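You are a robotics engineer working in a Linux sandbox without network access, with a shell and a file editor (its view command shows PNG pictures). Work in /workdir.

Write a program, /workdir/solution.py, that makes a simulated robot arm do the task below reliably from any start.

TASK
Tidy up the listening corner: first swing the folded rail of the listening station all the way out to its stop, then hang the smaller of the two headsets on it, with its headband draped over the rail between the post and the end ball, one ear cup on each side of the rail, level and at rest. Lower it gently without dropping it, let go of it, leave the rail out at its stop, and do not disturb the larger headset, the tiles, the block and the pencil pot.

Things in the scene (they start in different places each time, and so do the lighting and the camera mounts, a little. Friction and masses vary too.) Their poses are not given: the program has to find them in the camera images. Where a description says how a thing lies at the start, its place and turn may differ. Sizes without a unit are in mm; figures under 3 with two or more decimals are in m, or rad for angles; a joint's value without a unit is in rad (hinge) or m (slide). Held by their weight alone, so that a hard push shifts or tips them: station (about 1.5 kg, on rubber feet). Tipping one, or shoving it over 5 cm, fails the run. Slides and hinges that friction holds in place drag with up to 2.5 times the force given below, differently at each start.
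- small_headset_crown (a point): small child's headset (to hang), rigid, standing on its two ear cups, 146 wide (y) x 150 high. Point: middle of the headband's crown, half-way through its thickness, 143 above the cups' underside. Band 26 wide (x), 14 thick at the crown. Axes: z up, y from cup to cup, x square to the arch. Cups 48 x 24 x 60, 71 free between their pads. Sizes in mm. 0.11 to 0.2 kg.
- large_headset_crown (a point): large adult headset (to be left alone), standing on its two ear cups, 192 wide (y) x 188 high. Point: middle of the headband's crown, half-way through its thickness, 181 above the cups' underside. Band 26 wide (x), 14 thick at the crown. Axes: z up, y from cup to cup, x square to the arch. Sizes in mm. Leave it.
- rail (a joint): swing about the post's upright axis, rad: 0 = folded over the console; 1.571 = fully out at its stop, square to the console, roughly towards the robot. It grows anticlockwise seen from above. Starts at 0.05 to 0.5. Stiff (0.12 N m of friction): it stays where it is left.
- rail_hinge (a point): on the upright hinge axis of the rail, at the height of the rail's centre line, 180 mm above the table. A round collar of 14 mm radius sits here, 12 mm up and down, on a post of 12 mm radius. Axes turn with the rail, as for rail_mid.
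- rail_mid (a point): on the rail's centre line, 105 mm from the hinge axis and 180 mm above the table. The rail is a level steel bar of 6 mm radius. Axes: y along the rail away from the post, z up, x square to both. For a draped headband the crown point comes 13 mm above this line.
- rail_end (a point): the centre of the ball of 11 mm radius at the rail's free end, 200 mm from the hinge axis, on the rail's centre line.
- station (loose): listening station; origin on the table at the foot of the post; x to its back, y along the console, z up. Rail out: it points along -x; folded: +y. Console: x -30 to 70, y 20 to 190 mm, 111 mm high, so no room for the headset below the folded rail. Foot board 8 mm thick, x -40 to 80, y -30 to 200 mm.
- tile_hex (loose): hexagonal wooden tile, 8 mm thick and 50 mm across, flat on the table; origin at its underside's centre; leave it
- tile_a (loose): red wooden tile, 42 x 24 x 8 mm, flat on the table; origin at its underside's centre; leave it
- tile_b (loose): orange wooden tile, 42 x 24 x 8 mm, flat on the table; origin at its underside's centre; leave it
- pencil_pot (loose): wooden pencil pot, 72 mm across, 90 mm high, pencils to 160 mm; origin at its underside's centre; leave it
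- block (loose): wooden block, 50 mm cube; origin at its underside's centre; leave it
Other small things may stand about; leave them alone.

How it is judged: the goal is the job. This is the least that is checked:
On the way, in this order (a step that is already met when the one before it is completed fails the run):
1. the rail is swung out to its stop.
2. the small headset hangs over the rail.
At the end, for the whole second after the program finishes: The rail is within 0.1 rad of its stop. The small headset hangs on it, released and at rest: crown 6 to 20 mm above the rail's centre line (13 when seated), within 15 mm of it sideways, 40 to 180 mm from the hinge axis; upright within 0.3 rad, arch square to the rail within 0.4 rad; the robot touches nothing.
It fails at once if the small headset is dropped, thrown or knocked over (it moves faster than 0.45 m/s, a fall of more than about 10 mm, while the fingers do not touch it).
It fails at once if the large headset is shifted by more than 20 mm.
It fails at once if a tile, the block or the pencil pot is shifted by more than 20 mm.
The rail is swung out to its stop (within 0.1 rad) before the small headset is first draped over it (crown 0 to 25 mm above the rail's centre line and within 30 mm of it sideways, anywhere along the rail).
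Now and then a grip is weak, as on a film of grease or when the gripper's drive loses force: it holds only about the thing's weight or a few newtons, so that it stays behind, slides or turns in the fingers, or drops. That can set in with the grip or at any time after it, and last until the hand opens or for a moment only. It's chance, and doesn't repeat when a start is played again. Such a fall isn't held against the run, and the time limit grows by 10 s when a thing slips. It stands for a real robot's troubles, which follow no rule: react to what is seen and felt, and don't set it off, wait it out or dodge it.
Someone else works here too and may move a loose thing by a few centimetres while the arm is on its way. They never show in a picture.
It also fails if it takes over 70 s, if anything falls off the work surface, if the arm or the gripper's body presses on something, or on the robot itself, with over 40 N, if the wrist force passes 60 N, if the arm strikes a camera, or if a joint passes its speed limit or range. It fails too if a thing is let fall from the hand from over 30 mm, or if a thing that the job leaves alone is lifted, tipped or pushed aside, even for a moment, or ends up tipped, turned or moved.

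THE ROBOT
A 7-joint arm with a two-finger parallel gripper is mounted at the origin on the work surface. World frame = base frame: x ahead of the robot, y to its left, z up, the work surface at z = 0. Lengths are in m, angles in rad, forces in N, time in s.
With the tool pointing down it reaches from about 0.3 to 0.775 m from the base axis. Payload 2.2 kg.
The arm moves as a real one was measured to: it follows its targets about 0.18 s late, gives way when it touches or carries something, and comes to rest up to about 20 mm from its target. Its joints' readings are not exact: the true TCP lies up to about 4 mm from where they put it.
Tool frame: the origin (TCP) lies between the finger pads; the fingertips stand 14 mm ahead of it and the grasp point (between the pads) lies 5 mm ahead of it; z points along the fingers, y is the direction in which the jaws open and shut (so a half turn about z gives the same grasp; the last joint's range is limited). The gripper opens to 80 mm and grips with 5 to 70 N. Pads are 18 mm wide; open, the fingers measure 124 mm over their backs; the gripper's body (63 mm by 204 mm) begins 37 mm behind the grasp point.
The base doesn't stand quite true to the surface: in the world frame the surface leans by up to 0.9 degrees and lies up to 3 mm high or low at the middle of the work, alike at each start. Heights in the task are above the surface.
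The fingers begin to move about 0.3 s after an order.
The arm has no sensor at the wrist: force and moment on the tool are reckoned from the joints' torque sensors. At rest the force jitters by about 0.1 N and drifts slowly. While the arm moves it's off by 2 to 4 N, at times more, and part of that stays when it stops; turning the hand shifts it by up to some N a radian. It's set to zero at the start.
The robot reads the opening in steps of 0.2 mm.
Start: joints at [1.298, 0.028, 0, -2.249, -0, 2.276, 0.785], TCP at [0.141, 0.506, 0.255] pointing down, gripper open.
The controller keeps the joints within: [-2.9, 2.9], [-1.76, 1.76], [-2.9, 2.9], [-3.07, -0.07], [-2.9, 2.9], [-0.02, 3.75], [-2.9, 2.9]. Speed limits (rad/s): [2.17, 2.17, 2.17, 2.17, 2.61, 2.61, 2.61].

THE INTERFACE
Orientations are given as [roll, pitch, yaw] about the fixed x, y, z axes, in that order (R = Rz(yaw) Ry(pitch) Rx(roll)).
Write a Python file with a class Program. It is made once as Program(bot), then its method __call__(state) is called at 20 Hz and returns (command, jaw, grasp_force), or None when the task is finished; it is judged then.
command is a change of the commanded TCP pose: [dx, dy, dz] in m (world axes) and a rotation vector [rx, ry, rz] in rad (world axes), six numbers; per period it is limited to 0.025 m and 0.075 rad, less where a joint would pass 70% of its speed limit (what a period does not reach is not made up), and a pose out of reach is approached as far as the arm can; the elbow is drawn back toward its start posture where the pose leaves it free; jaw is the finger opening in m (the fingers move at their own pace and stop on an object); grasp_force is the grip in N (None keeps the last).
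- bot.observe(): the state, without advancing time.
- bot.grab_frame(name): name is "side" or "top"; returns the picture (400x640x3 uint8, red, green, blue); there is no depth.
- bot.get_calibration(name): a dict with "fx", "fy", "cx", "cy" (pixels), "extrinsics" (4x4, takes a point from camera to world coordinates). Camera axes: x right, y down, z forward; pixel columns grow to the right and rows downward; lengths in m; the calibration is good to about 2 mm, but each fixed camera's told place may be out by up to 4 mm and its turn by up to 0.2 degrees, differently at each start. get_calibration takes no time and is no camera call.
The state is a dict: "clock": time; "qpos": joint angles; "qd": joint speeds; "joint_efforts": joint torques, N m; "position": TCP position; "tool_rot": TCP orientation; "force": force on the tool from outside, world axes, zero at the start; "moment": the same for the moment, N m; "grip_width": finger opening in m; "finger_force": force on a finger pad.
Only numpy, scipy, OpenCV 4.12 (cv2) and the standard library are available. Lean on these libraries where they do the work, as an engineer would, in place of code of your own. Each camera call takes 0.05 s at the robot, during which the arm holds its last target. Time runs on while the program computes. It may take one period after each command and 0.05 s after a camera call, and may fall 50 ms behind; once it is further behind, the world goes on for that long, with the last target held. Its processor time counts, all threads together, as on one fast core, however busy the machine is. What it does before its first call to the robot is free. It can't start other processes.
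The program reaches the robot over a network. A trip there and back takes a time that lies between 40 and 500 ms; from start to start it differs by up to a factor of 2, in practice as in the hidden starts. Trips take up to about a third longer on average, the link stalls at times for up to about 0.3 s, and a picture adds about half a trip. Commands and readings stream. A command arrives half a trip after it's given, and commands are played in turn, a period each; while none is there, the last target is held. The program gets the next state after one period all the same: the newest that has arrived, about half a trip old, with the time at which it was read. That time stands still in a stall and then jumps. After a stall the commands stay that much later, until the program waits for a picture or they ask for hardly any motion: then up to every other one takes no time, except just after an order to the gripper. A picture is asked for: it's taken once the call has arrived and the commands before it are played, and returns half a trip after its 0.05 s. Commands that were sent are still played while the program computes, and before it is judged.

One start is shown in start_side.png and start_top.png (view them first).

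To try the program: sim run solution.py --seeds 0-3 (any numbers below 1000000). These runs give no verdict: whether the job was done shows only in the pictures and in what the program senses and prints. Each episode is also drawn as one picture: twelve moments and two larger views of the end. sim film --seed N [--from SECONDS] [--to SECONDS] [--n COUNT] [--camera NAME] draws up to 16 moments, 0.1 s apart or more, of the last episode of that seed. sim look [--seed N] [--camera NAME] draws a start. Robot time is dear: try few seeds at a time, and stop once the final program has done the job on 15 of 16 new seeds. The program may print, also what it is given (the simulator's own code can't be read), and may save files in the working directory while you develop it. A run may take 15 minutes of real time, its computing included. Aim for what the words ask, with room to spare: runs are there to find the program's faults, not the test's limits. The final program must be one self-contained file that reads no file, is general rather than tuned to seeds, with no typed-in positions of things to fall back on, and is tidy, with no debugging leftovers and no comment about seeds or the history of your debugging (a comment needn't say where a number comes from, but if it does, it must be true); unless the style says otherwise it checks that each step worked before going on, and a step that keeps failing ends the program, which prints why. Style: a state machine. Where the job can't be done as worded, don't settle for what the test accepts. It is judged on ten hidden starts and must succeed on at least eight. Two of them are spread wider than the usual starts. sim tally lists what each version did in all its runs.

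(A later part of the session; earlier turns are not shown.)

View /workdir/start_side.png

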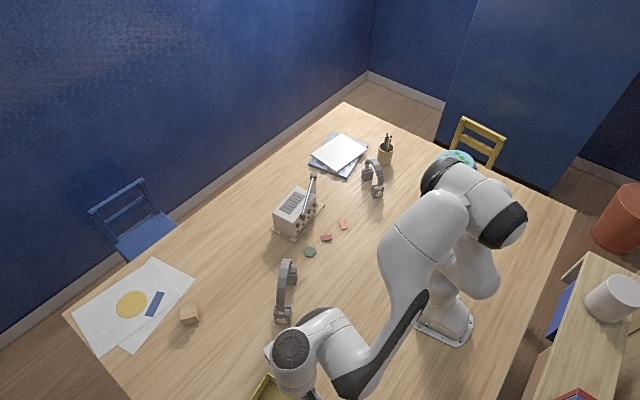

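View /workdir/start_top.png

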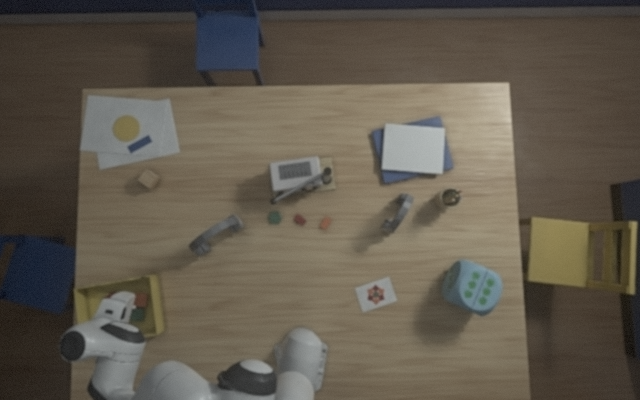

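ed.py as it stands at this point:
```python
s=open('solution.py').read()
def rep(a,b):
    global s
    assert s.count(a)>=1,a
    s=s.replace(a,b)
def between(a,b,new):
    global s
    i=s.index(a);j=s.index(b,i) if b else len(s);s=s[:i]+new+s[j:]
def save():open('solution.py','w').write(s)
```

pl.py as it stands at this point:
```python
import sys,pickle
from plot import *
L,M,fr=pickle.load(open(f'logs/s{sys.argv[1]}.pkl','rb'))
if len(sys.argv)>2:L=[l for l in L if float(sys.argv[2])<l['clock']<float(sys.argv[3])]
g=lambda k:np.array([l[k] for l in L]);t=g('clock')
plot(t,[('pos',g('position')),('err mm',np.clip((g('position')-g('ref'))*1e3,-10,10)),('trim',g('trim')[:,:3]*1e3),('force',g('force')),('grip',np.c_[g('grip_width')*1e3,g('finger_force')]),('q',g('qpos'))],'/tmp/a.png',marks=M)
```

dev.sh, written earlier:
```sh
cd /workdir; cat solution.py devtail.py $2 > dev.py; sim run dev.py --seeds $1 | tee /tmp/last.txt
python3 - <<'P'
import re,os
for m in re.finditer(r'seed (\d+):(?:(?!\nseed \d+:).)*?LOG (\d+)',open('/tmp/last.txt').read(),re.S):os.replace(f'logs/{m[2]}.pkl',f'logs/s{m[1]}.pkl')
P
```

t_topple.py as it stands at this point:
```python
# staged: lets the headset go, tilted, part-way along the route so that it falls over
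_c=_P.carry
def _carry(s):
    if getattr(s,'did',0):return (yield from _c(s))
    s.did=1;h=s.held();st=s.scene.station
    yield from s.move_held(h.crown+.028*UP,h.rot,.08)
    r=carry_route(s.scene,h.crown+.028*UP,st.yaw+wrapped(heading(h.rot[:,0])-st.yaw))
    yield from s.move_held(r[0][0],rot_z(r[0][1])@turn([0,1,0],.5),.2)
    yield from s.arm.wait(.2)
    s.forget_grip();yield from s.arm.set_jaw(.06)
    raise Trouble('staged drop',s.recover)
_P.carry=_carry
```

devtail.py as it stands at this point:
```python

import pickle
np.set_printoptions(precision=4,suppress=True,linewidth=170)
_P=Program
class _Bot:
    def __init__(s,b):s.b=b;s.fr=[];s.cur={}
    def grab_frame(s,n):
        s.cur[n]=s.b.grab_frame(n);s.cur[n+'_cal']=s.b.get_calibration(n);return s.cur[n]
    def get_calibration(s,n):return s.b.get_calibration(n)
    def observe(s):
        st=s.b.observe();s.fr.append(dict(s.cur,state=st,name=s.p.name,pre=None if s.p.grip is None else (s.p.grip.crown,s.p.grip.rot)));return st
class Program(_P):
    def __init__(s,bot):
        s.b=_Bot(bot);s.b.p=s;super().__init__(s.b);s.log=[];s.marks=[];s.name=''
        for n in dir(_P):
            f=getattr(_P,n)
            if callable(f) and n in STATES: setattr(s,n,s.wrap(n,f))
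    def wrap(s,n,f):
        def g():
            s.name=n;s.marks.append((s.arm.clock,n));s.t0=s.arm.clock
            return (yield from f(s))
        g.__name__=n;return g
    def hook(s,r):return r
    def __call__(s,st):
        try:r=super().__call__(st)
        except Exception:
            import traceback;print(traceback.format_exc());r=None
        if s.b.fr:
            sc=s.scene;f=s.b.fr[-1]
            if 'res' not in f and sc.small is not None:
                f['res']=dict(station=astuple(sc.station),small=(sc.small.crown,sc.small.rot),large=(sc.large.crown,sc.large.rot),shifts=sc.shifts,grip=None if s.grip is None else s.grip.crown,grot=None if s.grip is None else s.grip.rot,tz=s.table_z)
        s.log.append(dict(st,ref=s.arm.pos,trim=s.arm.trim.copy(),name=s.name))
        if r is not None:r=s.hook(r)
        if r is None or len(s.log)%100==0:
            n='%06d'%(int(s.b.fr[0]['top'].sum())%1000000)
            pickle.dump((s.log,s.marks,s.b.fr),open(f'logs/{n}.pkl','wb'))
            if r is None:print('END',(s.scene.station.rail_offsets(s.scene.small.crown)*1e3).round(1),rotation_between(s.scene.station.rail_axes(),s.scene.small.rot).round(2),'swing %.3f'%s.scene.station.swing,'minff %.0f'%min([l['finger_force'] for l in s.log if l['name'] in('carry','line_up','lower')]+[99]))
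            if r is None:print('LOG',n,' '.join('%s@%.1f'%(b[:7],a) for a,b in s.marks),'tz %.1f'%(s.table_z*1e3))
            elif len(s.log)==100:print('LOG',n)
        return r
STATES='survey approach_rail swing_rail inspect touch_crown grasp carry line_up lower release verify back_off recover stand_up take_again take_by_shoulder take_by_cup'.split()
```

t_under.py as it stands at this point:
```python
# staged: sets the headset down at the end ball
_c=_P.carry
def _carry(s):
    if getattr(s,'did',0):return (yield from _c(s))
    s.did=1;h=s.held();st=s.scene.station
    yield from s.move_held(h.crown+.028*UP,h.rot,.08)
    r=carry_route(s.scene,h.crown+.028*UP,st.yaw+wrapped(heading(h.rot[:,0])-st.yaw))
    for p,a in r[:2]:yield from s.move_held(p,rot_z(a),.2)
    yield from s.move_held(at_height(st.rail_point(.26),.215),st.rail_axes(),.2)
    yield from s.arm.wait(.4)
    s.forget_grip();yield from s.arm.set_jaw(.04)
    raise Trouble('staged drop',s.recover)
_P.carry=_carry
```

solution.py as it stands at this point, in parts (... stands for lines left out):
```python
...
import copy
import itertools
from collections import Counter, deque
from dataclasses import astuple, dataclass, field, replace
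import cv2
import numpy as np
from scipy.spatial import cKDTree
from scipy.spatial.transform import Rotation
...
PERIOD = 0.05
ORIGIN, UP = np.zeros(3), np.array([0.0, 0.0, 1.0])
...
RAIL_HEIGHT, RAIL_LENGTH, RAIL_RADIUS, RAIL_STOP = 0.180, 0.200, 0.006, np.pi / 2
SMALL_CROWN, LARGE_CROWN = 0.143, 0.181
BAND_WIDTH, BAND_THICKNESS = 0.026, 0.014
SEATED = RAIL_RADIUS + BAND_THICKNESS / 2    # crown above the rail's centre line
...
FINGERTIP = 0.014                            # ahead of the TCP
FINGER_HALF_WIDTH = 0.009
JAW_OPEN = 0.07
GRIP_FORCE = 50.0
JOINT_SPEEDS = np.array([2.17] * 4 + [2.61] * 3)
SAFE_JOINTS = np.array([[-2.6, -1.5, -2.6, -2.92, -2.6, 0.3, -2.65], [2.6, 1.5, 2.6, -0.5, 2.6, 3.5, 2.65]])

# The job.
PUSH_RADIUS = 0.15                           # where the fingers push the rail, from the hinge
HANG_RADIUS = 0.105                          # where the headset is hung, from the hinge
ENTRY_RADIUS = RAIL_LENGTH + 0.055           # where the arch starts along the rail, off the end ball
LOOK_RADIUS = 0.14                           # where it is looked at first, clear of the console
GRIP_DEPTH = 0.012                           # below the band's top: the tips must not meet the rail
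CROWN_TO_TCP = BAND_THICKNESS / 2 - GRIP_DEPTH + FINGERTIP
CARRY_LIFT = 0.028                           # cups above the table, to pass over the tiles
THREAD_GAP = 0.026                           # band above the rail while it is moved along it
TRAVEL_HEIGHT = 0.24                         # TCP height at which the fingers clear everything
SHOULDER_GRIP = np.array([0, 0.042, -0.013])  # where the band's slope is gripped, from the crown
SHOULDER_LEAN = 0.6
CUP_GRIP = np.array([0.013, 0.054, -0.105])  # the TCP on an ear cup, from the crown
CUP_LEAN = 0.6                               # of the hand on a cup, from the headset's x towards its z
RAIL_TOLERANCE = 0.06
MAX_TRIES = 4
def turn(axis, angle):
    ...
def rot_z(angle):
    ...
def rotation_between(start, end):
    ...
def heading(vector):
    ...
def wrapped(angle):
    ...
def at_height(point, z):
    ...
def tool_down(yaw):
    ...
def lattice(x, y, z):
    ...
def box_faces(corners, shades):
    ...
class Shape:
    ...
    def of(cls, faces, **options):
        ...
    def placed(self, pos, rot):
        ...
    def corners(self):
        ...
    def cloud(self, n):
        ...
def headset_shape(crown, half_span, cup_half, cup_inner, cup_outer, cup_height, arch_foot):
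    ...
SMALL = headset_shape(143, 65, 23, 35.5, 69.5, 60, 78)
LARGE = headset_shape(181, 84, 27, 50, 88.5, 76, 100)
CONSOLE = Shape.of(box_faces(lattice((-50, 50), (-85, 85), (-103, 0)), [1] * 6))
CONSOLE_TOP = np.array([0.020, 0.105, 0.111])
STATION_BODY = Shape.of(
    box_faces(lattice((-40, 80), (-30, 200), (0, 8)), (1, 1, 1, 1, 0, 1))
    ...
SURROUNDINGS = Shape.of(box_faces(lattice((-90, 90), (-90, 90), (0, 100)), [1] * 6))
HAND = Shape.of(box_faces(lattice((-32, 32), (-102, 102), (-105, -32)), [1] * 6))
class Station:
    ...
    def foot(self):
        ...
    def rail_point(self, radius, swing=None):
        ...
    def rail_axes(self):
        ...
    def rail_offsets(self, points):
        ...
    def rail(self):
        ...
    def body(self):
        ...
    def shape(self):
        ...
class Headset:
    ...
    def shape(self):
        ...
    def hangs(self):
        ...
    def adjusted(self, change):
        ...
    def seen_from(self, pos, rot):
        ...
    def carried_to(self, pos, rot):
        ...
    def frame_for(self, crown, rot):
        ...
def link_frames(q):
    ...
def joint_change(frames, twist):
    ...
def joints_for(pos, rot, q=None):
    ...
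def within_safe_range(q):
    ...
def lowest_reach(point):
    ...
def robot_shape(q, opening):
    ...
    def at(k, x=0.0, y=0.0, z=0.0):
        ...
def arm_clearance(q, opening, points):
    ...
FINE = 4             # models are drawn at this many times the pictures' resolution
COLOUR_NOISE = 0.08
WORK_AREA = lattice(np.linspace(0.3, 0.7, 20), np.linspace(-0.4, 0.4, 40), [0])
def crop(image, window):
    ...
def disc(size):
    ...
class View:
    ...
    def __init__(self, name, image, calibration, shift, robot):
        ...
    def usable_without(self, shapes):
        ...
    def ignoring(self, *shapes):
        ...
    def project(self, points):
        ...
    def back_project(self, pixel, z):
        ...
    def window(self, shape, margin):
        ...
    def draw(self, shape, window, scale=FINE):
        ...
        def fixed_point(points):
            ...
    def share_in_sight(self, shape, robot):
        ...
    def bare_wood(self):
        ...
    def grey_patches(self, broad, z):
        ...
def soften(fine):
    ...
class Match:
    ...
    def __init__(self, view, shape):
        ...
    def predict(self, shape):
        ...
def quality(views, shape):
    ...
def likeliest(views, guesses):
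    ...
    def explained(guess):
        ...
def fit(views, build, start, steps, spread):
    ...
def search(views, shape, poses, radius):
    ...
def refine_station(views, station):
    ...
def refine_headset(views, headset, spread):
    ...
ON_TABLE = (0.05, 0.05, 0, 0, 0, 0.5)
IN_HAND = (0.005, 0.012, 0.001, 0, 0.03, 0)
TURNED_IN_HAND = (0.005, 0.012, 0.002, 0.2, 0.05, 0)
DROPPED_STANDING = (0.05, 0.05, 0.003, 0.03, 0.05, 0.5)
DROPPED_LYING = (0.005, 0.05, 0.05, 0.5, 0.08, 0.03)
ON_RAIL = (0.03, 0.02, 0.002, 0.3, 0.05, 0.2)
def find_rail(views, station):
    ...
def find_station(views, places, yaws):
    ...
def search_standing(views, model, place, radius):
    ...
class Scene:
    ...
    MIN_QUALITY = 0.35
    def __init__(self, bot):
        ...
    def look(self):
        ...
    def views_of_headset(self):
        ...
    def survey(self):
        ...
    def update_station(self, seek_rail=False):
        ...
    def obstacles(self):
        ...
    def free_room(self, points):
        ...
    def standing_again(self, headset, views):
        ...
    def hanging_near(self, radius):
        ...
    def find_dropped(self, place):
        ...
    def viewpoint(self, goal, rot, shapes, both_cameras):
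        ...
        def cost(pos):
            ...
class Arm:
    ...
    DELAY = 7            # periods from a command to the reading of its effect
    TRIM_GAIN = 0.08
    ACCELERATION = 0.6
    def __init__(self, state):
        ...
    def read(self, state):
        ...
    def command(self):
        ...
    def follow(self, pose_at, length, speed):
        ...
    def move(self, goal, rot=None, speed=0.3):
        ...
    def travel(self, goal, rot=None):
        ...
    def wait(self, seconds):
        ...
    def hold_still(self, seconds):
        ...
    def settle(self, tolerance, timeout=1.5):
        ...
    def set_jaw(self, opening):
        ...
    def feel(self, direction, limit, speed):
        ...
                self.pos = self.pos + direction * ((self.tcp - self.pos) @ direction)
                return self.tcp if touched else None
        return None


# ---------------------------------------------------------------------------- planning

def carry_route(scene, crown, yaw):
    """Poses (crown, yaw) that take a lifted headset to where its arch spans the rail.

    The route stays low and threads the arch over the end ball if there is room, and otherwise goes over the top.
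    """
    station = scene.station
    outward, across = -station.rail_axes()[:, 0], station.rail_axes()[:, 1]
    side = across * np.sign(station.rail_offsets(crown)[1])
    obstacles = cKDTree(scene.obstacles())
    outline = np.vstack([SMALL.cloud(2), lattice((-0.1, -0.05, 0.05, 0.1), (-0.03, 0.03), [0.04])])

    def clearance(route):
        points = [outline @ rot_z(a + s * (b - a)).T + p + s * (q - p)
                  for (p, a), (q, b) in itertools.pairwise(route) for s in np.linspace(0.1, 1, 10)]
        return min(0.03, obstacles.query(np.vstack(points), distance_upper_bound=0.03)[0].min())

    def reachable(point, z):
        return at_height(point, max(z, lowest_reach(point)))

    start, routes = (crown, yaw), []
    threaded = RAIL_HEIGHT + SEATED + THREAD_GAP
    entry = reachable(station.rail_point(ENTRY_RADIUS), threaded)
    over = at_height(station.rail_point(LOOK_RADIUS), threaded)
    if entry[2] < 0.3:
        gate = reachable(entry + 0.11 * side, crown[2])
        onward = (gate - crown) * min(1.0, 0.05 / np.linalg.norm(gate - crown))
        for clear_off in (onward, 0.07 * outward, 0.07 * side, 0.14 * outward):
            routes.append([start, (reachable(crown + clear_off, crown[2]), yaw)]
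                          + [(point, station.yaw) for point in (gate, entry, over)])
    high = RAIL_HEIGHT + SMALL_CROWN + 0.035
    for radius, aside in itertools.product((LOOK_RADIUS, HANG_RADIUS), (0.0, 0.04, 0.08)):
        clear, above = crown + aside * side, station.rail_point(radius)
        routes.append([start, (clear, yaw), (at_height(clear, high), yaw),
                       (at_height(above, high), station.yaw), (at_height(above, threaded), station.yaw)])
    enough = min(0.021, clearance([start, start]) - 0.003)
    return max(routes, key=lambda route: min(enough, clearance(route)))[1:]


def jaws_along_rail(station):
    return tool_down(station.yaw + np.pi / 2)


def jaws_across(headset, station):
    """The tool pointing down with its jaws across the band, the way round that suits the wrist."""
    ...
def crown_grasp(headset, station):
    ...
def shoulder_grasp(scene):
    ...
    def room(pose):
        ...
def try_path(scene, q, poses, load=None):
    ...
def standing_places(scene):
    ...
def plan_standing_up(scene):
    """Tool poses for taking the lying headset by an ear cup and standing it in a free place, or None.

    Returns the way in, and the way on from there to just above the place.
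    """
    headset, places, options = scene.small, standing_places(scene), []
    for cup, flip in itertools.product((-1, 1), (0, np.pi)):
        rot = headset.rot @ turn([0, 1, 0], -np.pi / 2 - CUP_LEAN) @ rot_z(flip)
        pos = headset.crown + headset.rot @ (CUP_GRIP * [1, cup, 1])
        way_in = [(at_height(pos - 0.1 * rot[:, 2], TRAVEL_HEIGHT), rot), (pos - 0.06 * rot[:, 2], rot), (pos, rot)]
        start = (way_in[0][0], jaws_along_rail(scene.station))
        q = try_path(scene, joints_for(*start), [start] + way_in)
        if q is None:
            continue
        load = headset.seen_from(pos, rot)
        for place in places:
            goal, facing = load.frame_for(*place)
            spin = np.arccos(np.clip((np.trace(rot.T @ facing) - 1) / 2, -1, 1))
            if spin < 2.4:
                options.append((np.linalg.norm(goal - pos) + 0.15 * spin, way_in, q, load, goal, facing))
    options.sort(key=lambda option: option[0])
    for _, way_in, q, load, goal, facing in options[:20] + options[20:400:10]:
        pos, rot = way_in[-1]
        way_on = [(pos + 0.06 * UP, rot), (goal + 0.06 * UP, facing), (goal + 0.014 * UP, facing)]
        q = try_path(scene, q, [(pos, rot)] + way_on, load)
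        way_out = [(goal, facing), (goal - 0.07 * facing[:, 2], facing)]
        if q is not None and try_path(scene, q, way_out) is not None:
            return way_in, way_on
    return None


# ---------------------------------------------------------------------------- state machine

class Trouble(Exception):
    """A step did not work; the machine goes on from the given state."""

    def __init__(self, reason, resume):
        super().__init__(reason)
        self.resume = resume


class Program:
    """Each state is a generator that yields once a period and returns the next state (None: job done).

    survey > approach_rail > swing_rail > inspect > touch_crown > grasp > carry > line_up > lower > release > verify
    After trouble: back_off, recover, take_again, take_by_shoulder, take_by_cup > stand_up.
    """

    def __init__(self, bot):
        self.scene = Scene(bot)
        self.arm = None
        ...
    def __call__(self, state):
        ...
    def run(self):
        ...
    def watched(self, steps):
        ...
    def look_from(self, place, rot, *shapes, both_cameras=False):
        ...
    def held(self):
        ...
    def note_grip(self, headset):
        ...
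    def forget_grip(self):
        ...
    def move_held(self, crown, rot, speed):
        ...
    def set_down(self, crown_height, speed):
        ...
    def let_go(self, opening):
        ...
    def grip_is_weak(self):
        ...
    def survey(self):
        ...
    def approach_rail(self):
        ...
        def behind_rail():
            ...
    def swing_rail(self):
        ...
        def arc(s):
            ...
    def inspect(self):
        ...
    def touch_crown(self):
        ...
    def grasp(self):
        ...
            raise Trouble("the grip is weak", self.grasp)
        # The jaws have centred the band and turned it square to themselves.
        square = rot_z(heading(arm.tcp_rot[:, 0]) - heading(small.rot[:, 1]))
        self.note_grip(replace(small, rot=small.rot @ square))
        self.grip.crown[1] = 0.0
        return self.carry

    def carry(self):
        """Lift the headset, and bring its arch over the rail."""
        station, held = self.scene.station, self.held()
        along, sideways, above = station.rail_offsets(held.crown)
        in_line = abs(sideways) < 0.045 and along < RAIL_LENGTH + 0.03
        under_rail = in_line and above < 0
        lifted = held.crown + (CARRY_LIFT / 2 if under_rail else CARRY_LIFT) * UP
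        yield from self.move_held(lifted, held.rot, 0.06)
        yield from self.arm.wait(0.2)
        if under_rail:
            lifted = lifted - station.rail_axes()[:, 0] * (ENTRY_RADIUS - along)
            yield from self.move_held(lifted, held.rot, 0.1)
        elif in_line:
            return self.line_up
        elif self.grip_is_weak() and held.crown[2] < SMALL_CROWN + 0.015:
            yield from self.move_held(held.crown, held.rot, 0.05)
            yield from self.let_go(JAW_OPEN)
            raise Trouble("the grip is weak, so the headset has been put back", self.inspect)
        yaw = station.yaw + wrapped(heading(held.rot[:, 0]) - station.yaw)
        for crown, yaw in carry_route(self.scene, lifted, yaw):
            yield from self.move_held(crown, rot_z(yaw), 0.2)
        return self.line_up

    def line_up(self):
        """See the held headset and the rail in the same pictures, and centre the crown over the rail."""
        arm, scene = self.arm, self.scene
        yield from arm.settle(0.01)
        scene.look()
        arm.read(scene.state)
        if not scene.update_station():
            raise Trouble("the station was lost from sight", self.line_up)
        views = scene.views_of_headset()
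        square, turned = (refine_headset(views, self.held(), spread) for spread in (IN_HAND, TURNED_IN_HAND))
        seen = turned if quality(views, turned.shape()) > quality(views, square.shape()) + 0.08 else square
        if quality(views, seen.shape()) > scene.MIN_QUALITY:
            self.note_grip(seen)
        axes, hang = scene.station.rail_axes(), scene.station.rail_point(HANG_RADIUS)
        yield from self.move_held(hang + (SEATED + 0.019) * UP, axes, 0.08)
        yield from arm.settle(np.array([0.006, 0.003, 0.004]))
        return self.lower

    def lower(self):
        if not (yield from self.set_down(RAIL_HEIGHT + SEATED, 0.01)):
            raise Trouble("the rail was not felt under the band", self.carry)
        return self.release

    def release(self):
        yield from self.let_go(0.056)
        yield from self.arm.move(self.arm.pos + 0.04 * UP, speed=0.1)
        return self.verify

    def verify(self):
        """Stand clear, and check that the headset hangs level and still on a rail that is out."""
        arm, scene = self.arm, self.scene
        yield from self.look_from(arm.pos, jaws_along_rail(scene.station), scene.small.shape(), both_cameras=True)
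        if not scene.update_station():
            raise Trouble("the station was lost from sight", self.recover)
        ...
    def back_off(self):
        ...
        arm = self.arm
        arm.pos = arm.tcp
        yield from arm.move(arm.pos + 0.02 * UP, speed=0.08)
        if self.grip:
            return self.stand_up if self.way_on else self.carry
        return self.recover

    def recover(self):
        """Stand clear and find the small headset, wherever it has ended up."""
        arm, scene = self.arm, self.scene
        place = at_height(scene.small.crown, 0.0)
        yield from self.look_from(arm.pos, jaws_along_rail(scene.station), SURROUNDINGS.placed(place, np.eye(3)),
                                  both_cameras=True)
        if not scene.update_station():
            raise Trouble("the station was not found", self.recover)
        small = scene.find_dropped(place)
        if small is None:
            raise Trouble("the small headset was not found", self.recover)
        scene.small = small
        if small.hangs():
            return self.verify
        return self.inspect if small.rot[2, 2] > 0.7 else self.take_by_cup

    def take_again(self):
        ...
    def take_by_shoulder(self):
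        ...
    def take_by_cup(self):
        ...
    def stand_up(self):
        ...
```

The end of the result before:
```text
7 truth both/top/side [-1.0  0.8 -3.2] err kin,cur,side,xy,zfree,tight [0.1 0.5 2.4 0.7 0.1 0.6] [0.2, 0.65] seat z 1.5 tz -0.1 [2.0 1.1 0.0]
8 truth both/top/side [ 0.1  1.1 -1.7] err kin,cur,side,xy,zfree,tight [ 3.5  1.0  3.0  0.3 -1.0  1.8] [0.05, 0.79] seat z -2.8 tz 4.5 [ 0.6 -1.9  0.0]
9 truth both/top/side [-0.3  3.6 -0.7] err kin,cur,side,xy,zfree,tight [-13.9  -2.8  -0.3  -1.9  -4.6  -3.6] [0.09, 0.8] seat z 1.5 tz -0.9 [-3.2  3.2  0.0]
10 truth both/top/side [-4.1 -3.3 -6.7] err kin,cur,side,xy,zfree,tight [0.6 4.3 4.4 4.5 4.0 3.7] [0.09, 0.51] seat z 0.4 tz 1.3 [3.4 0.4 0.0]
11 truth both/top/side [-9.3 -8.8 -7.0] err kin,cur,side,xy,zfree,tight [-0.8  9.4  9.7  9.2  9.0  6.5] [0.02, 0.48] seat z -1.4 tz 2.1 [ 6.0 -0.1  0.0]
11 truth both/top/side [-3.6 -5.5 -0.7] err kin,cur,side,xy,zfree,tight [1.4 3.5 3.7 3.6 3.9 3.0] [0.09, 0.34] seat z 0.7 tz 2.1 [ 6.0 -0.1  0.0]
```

```bash
cd /workdir; python3 - <<'E'
from ed import *
rep("LOOK_RADIUS = 0.14                           # where it is looked at first, clear of the console\n","")
rep("# where the arch starts along the rail, off the end ball","# where the arch is lined up, off the end ball")
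rep('''def carry_route(scene, crown, yaw):
    """Poses (crown, yaw) that take a lifted headset to where its arch spans the rail.

    The route stays low and threads the arch over the end ball if there is room, and otherwise goes over the top.
    """''','''def threading_route(station, crown):
    """Crown positions from a place in line with the rail to just above the hanging place."""
    hang = station.rail_point(HANG_RADIUS)
    height = max(crown[2], RAIL_HEIGHT + SEATED + THREAD_GAP)
    return [at_height(station.rail_point(station.rail_offsets(crown)[0]), height), at_height(hang, height),
            hang + (SEATED + 0.018) * UP]


def carry_route(scene, crown, yaw):
    """Poses (crown, yaw) that take a lifted headset to a place in line with the rail.

    The route stays low and ends off the end ball if there is room, and otherwise goes over the top.
    """''')
between("    start, routes = (crown, yaw), []","def jaws_along_rail",'''    def score(route):
        onward = [(point, station.yaw) for point in threading_route(station, route[-1][0])]
        return min(enough, clearance(route + onward))

    start, routes = (crown, yaw), []
    enough = min(0.021, clearance([start, start]) - 0.003)
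    entry = reachable(station.rail_point(ENTRY_RADIUS), crown[2])
    if entry[2] < 0.3:
        gate = reachable(entry + 0.11 * side, crown[2])
        ahead = (gate - crown) * min(1.0, 0.05 / np.linalg.norm(gate - crown))
        for clear_off in (ahead, 0.07 * outward, 0.07 * side, 0.14 * outward):
            routes.append([start, (reachable(crown + clear_off, crown[2]), yaw),
                           (gate, station.yaw), (entry, station.yaw)])
    high = RAIL_HEIGHT + SMALL_CROWN + 0.035
    for clear in (crown + aside * side for aside in (0.0, 0.04, 0.08)):
        routes.append([start, (clear, yaw), (at_height(clear, high), yaw),
                       (at_height(station.rail_point(HANG_RADIUS), high), station.yaw)])
    return max(routes, key=score)[1:]


''')
between('''    def carry(self):''',"    def release(",'''    def carry(self):
        """Lift the headset, and bring it in line with the rail."""
        station, held = self.scene.station, self.held()
        along, sideways, above = station.rail_offsets(held.crown)
        at_rail = abs(sideways) < 0.045 and along < RAIL_LENGTH + 0.03
        lifted = held.crown + (CARRY_LIFT / 2 if at_rail else CARRY_LIFT) * UP
        yield from self.move_held(lifted, held.rot, 0.06)
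        yield from self.arm.wait(0.2)
        if at_rail and above > 0:
            return self.thread
        if self.grip_is_weak() and held.crown[2] < SMALL_CROWN + 0.015:
            yield from self.move_held(held.crown, held.rot, 0.05)
            yield from self.let_go(JAW_OPEN)
            raise Trouble("the grip is weak, so the headset has been put back", self.inspect)
        if at_rail:      # it stands under the rail, and is drawn out before it is lifted further
            lifted = lifted - station.rail_axes()[:, 0] * (ENTRY_RADIUS - along)
            yield from self.move_held(lifted, held.rot, 0.1)
            return self.carry
        yaw = station.yaw + wrapped(heading(held.rot[:, 0]) - station.yaw)
        for crown, yaw in carry_route(self.scene, lifted, yaw):
            yield from self.move_held(crown, rot_z(yaw), 0.2)
        return self.line_up

    def line_up(self):
        """See the held headset and the rail in the same pictures, so that the calibration errors cancel."""
        arm, scene = self.arm, self.scene
        yield from arm.settle(0.015)
        scene.look()
        arm.read(scene.state)
        if not scene.update_station():
            raise Trouble("the station was lost from sight", self.line_up)
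        views = scene.views_of_headset()
        square, turned = (refine_headset(views, self.held(), spread) for spread in (IN_HAND, TURNED_IN_HAND))
        seen = turned if quality(views, turned.shape()) > quality(views, square.shape()) + 0.08 else square
        if quality(views, seen.shape()) > scene.MIN_QUALITY:
            self.note_grip(seen)
        return self.thread

    def thread(self):
        """Move the arch along the rail to just above the hanging place."""
        station = self.scene.station
        for crown in threading_route(station, self.held().crown):
            yield from self.move_held(crown, station.rail_axes(), 0.18)
        yield from self.arm.settle(np.array([0.006, 0.003, 0.004]))
        return self.lower

    def lower(self):
        if not (yield from self.set_down(RAIL_HEIGHT + SEATED, 0.011)):
            raise Trouble("the rail was not felt under the band", self.thread)
        return self.release

''')
rep("    survey > approach_rail > swing_rail > inspect > touch_crown > grasp > carry > line_up > lower > release > verify\n    After trouble","    The job: survey > approach_rail > swing_rail > inspect > touch_crown > grasp > carry > line_up > thread\n    > lower > release > verify.\n    After trouble")
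rep("THREAD_GAP = 0.026","THREAD_GAP = 0.024")
rep("    def recover(self):","    def recover(self):")
save()
E
sed -i "s/line_up lower/line_up thread lower/; s/'line_up','lower'/'line_up','thread','lower'/" devtail.py
cat > t_topple.py <<'E'
# staged: lays the headset over so that it falls flat
_c=_P.carry
def _carry(s):
    if getattr(s,'did',0):return (yield from _c(s))
    s.did=1;h=s.held();st=s.scene.station
    yield from s.move_held(h.crown+.028*UP,h.rot,.08)
    r=carry_route(s.scene,h.crown+.028*UP,st.yaw+wrapped(heading(h.rot[:,0])-st.yaw))
    yield from s.move_held(r[0][0]-.03*UP,rot_z(r[0][1])@turn([0,1,0],TILT),.2)
    yield from s.arm.wait(.1)
    s.forget_grip();yield from s.arm.set_jaw(.08)
    raise Trouble('staged drop',s.recover)
_P.carry=_carry
TILT=.75
E
sed -i 's/rail_point(.26),.215)/rail_point(.25),.16)/' t_under.py
bash dev.sh 5 t_topple.py | cut -c1-400;  bash dev.sh 1 t_under.py | cut -c1-400
```

```text
seed 5: ran (68.76 s, 1.7 s of it while the program computed)
  peaks (forces smoothed over 0.04 s; joint_speed as a share of its limit): {'wrist_N': 5.51, 'joint_speed': 0.7}
  printed:
    LOG 081597
    24.7 s, carry: staged drop.
    67.0 s: the rail is out and the small headset hangs on it.
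    END [104.3   4.9  14.6] [-0.04 -0.01 -0.04] swing 1.599 minff 0
    LOG 081597 survey@0.0 approac@0.0 swing_r@5.7 inspect@10.7 touch_c@13.8 grasp@17.7 carry@21.8 recover@24.7 take_by@27.8 stand_u@34.5 inspect@42.1 touch_c@45.5 grasp@49.3 carry@52.9 line_up@56.5 thread@57.6 lower@60.7 release@63.0 verify@64.5 tz 2.8
seed 5 drawn, picture: /workdir/pics/film_32_5.png
1 run
seed 1: ran (53.31 s, 1.68 s of it while the program computed)
  peaks (forces smoothed over 0.04 s; joint_speed as a share of its limit): {'wrist_N': 4.65, 'joint_speed': 0.44}
  printed:
    LOG 363735
    27.0 s, carry: staged drop.
    31.2 s, touch_crown: the rail leaves no room for the hand at the crown.
    51.6 s: the rail is out and the small headset hangs on it.
    END [103.7   1.8  12.9] [-0.02 -0.02 -0.01] swing 1.583 minff 0
    LOG 363735 survey@0.0 approac@0.0 swing_r@6.0 inspect@11.1 touch_c@13.8 grasp@18.0 carry@22.5 recover@27.0 inspect@29.1 touch_c@31.2 take_by@31.2 grasp@35.1 carry@37.5 line_up@40.0 thread@41.2 lower@44.5 release@47.1 verify@48.6 tz 0.0
seed 1 drawn, picture: /workdir/pics/film_33_1.png
1 run
```

```bash
cd /workdir; python3 pl.py 5 22 50; sim film --seed 5 --from 26 --to 44 --n 12 --camera side;  OMP_NUM_THREADS=1 python3 bias.py 5 1
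```

View /tmp/a.png

View /workdir/pics/film_33_1.png

```text
picture: /workdir/pics/part_1_5.png
5 truth both/top/side [4.7 5.5 2.6] err kin,cur,side,xy,zfree,tight [-5.5 -4.5 -4.5 -4.6 -3.7 -4.4] [0.01, 0.7] seat z -1.4 tz 2.8 [ 2.2 -0.3  0.0]
1 truth both/top/side [ 1.7 -0.9  2.3] err kin,cur,side,xy,zfree,tight [-0.9 -2.2  6.4 -2.1 -2.3 -2.1] [0.66, 0.18] seat z -27.6 tz 0.0 [ 1.5 -2.7  0.0]
```

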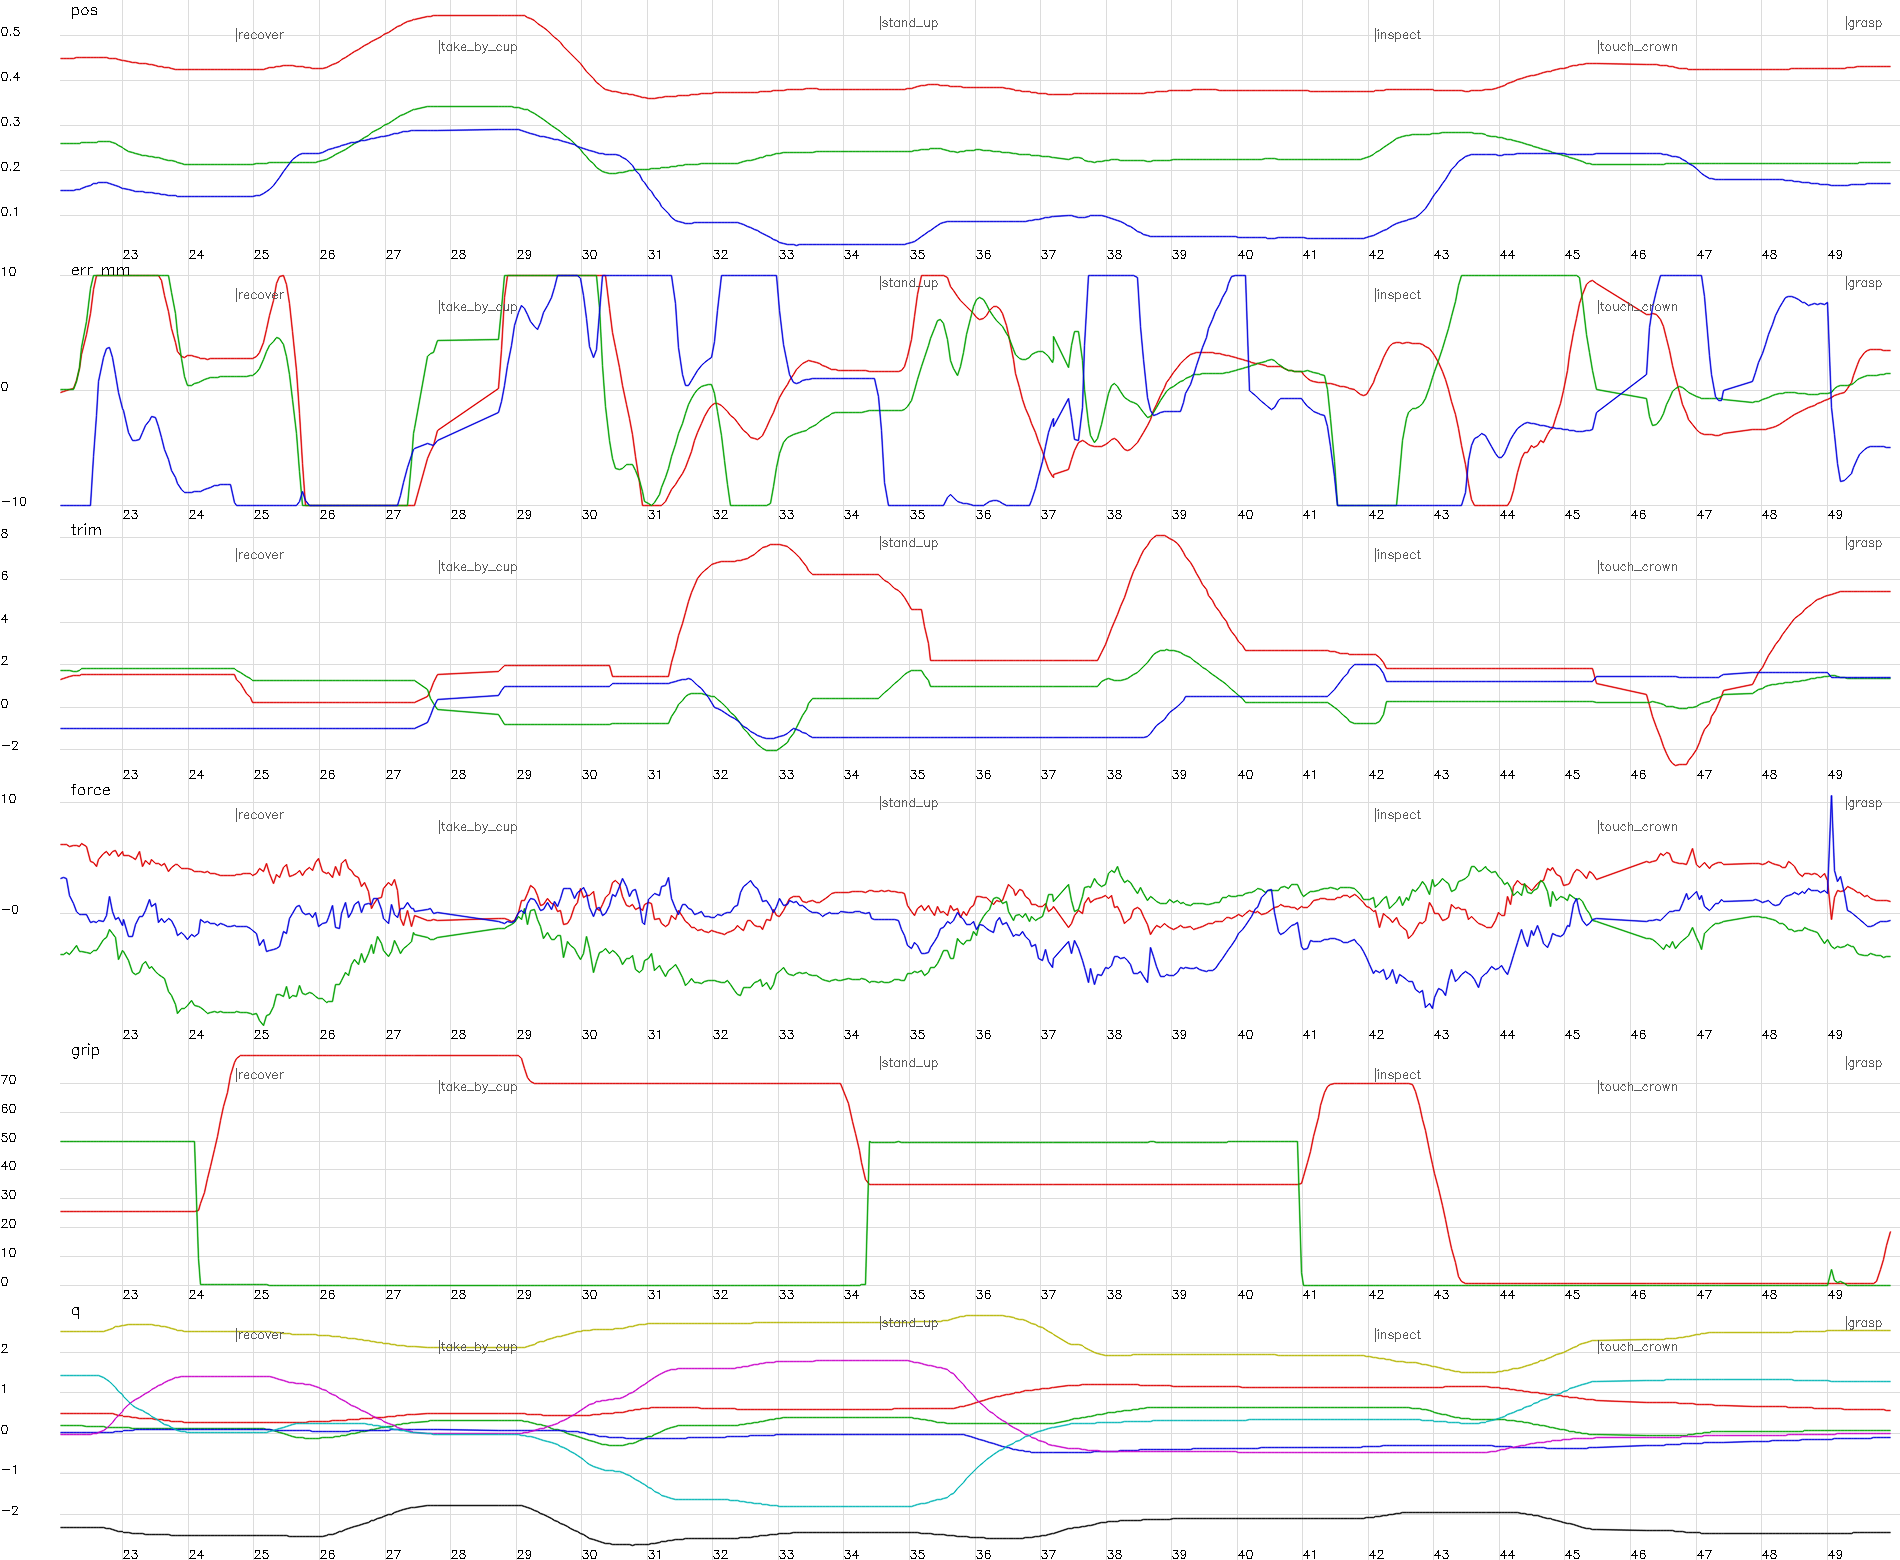

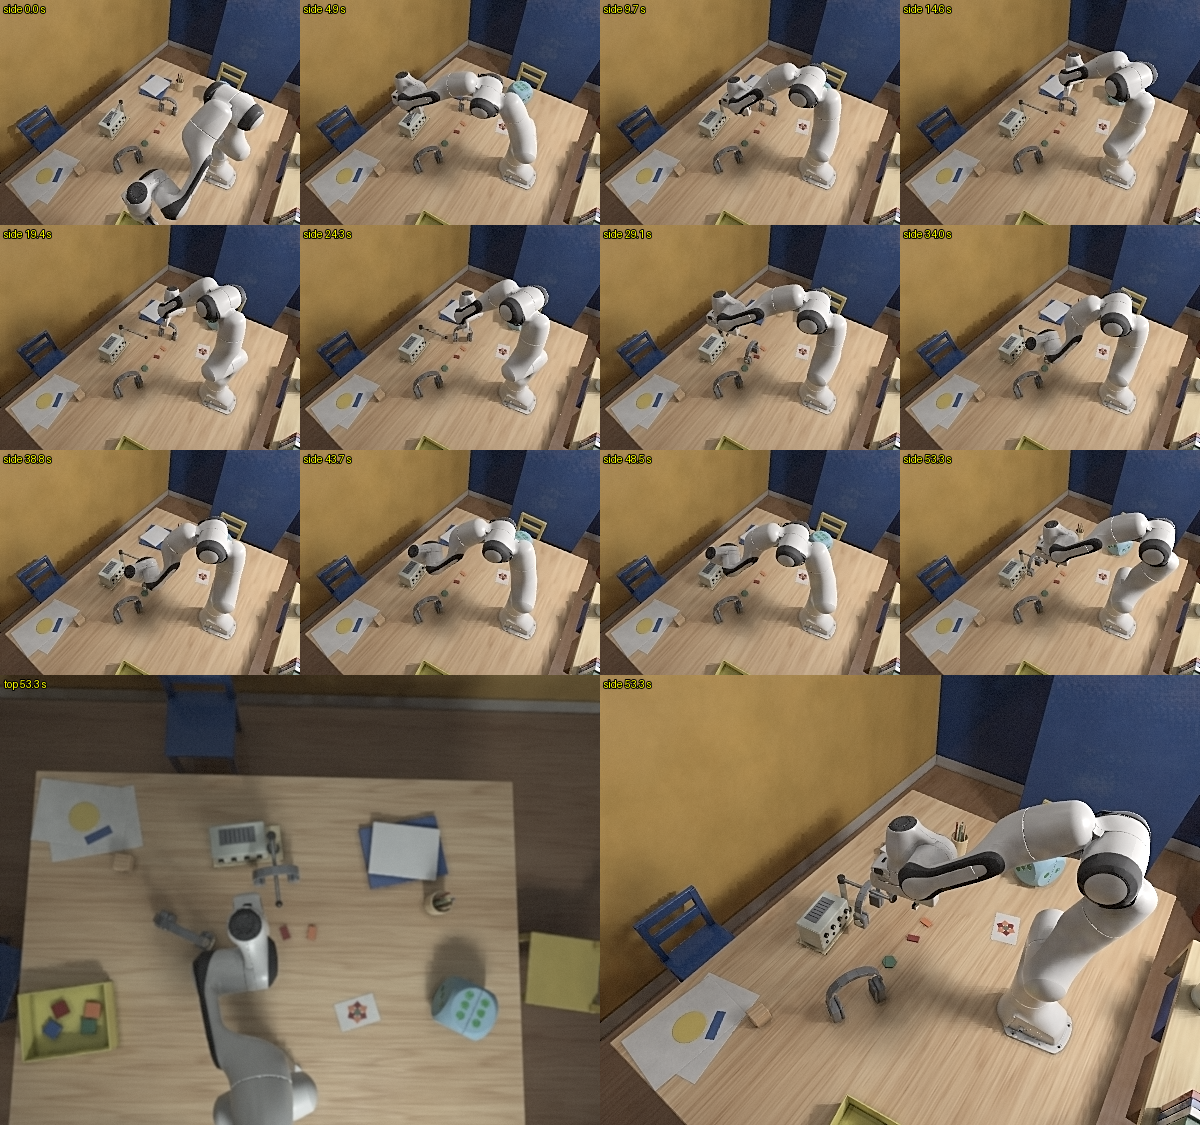

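```bash
cd /workdir; python3 - <<'E'
from ed import *
rep("def carry_route(scene, crown, yaw):","def carry_route(scene, grip, crown, yaw):")
rep("    outline = np.vstack([SMALL.cloud(2), lattice((-0.1, -0.05, 0.05, 0.1), (-0.03, 0.03), [0.04])])\n",
"    hand = (HAND.cloud(5) - grip.crown) @ grip.rot\n    outline = np.vstack([SMALL.cloud(2), hand])\n")
rep("""    entry = reachable(station.rail_point(ENTRY_RADIUS), crown[2])
""","""    low = max(crown[2], RAIL_HEIGHT + 0.042 - hand[:, 2].min())     # the hand's body passes over the ball
    entry = reachable(station.rail_point(ENTRY_RADIUS), low)
""")
rep("gate = reachable(entry + 0.11 * side, crown[2])","gate = reachable(entry + 0.11 * side, low)")
rep("carry_route(self.scene, lifted, yaw)","carry_route(self.scene, self.grip, lifted, yaw)")
rep("CARRY_LIFT = 0.028","CARRY_LIFT = 0.030")
rep("""        yield from self.move_held(lifted, held.rot, 0.06)
        yield from self.arm.wait(0.2)
""","""        yield from self.move_held(lifted, held.rot, 0.07)
        yield from self.arm.settle(0.007, 0.8)
""")
rep("(goal + 0.014 * UP, facing)","(goal + 0.022 * UP, facing)")
rep("(CARRY_LIFT / 2 if at_rail","(0.014 if at_rail")
save()
E
sed -i 's/carry_route(s.scene,/carry_route(s.scene,s.grip,/' t_*.py
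cat > multi.sh <<'E'
cd /workdir; cat solution.py devtail.py > dev.py; sim run dev.py --seeds $1 > /tmp/last.txt; grep -v -e 'LOG [0-9]*$' -e printed: -e drawn /tmp/last.txt | sed 's/(forces smoothed.*limit)//' | cut -c1-330
python3 - <<'P'
import re,os
for m in re.finditer(r'seed (\d+):(?:(?!\nseed \d+:).)*?LOG (\d+)',open('/tmp/last.txt').read(),re.S):os.replace(f'logs/{m[2]}.pkl',f'logs/s{m[1]}.pkl')
P
E
bash multi.sh 17,21,28,45,47,53
```

```text
seed 17: ran (37.97 s, 1.34 s of it while the program computed)
  peaks : {'wrist_N': 4.88, 'joint_speed': 0.45}
    36.3 s: the rail is out and the small headset hangs on it.
    END [99.4 -4.  14.5] [ 0.04 -0.03  0.03] swing 1.567 minff 50
    LOG 276916 survey@0.0 approac@0.0 swing_r@5.6 inspect@10.7 touch_c@13.4 grasp@17.8 carry@22.0 line_up@25.9 thread@26.6 lower@29.7 release@31.9 verify@33.5 tz -0.7
seed 21: ran (36.3 s, 1.25 s of it while the program computed)
  peaks : {'wrist_N': 3.69, 'joint_speed': 0.47}
    34.5 s: the rail is out and the small headset hangs on it.
    END [104.3   6.7  15.2] [-0.05  0.01  0.01] swing 1.577 minff 50
    LOG 780324 survey@0.0 approac@0.0 swing_r@5.4 inspect@9.8 touch_c@12.7 grasp@16.2 carry@20.1 line_up@24.0 thread@24.8 lower@27.9 release@30.5 verify@31.9 tz 4.4
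seed 28: ran (33.98 s, 1.09 s of it while the program computed)
  peaks : {'wrist_N': 3.92, 'joint_speed': 0.41}
    32.4 s: the rail is out and the small headset hangs on it.
    END [102.3   0.9  14. ] [-0.02 -0.02  0.01] swing 1.579 minff 50
    LOG 704036 survey@0.0 approac@0.0 swing_r@5.1 inspect@10.2 touch_c@11.9 grasp@15.5 carry@19.6 line_up@22.9 thread@23.6 lower@25.9 release@28.6 verify@30.0 tz 2.9
seed 45: ran (48.63 s, 1.43 s of it while the program computed)
  peaks : {'wrist_N': 4.61, 'joint_speed': 0.4}
    23.5 s, carry: the grip is weak, so the headset has been put back.
    46.9 s: the rail is out and the small headset hangs on it.
    END [98.7 -2.5 15.9] [ 0.03 -0.    0.03] swing 1.587 minff 0
    LOG 598751 survey@0.0 approac@0.0 swing_r@4.9 inspect@9.7 touch_c@12.4 grasp@16.2 carry@20.5 inspect@23.5 touch_c@24.6 grasp@28.9 carry@33.1 line_up@37.2 thread@38.1 lower@41.0 release@42.6 verify@44.2 tz -6.7
seed 47: ran (36.94 s, 1.16 s of it while the program computed)
  peaks : {'wrist_N': 6.39, 'joint_speed': 0.41}
    35.3 s: the rail is out and the small headset hangs on it.
    END [107.   -5.4  11.8] [ 0.05 -0.04 -0.02] swing 1.575 minff 49
    LOG 916171 survey@0.0 approac@0.0 swing_r@4.9 inspect@9.2 touch_c@11.5 grasp@15.5 carry@20.1 line_up@24.3 thread@25.1 lower@28.5 release@30.9 verify@32.5 tz 0.6
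seed 53: ran (36.57 s, 1.14 s of it while the program computed)
  peaks : {'wrist_N': 9.02, 'joint_speed': 0.35}
    34.9 s: the rail is out and the small headset hangs on it.
    END [103.8  -6.4  12.7] [-0.   -0.    0.13] swing 1.567 minff 12
    LOG 036842 survey@0.0 approac@0.0 swing_r@5.5 inspect@10.2 touch_c@12.9 grasp@16.6 carry@20.7 line_up@25.7 thread@26.8 lower@29.7 release@30.7 verify@32.3 tz 3.4
6 run
```

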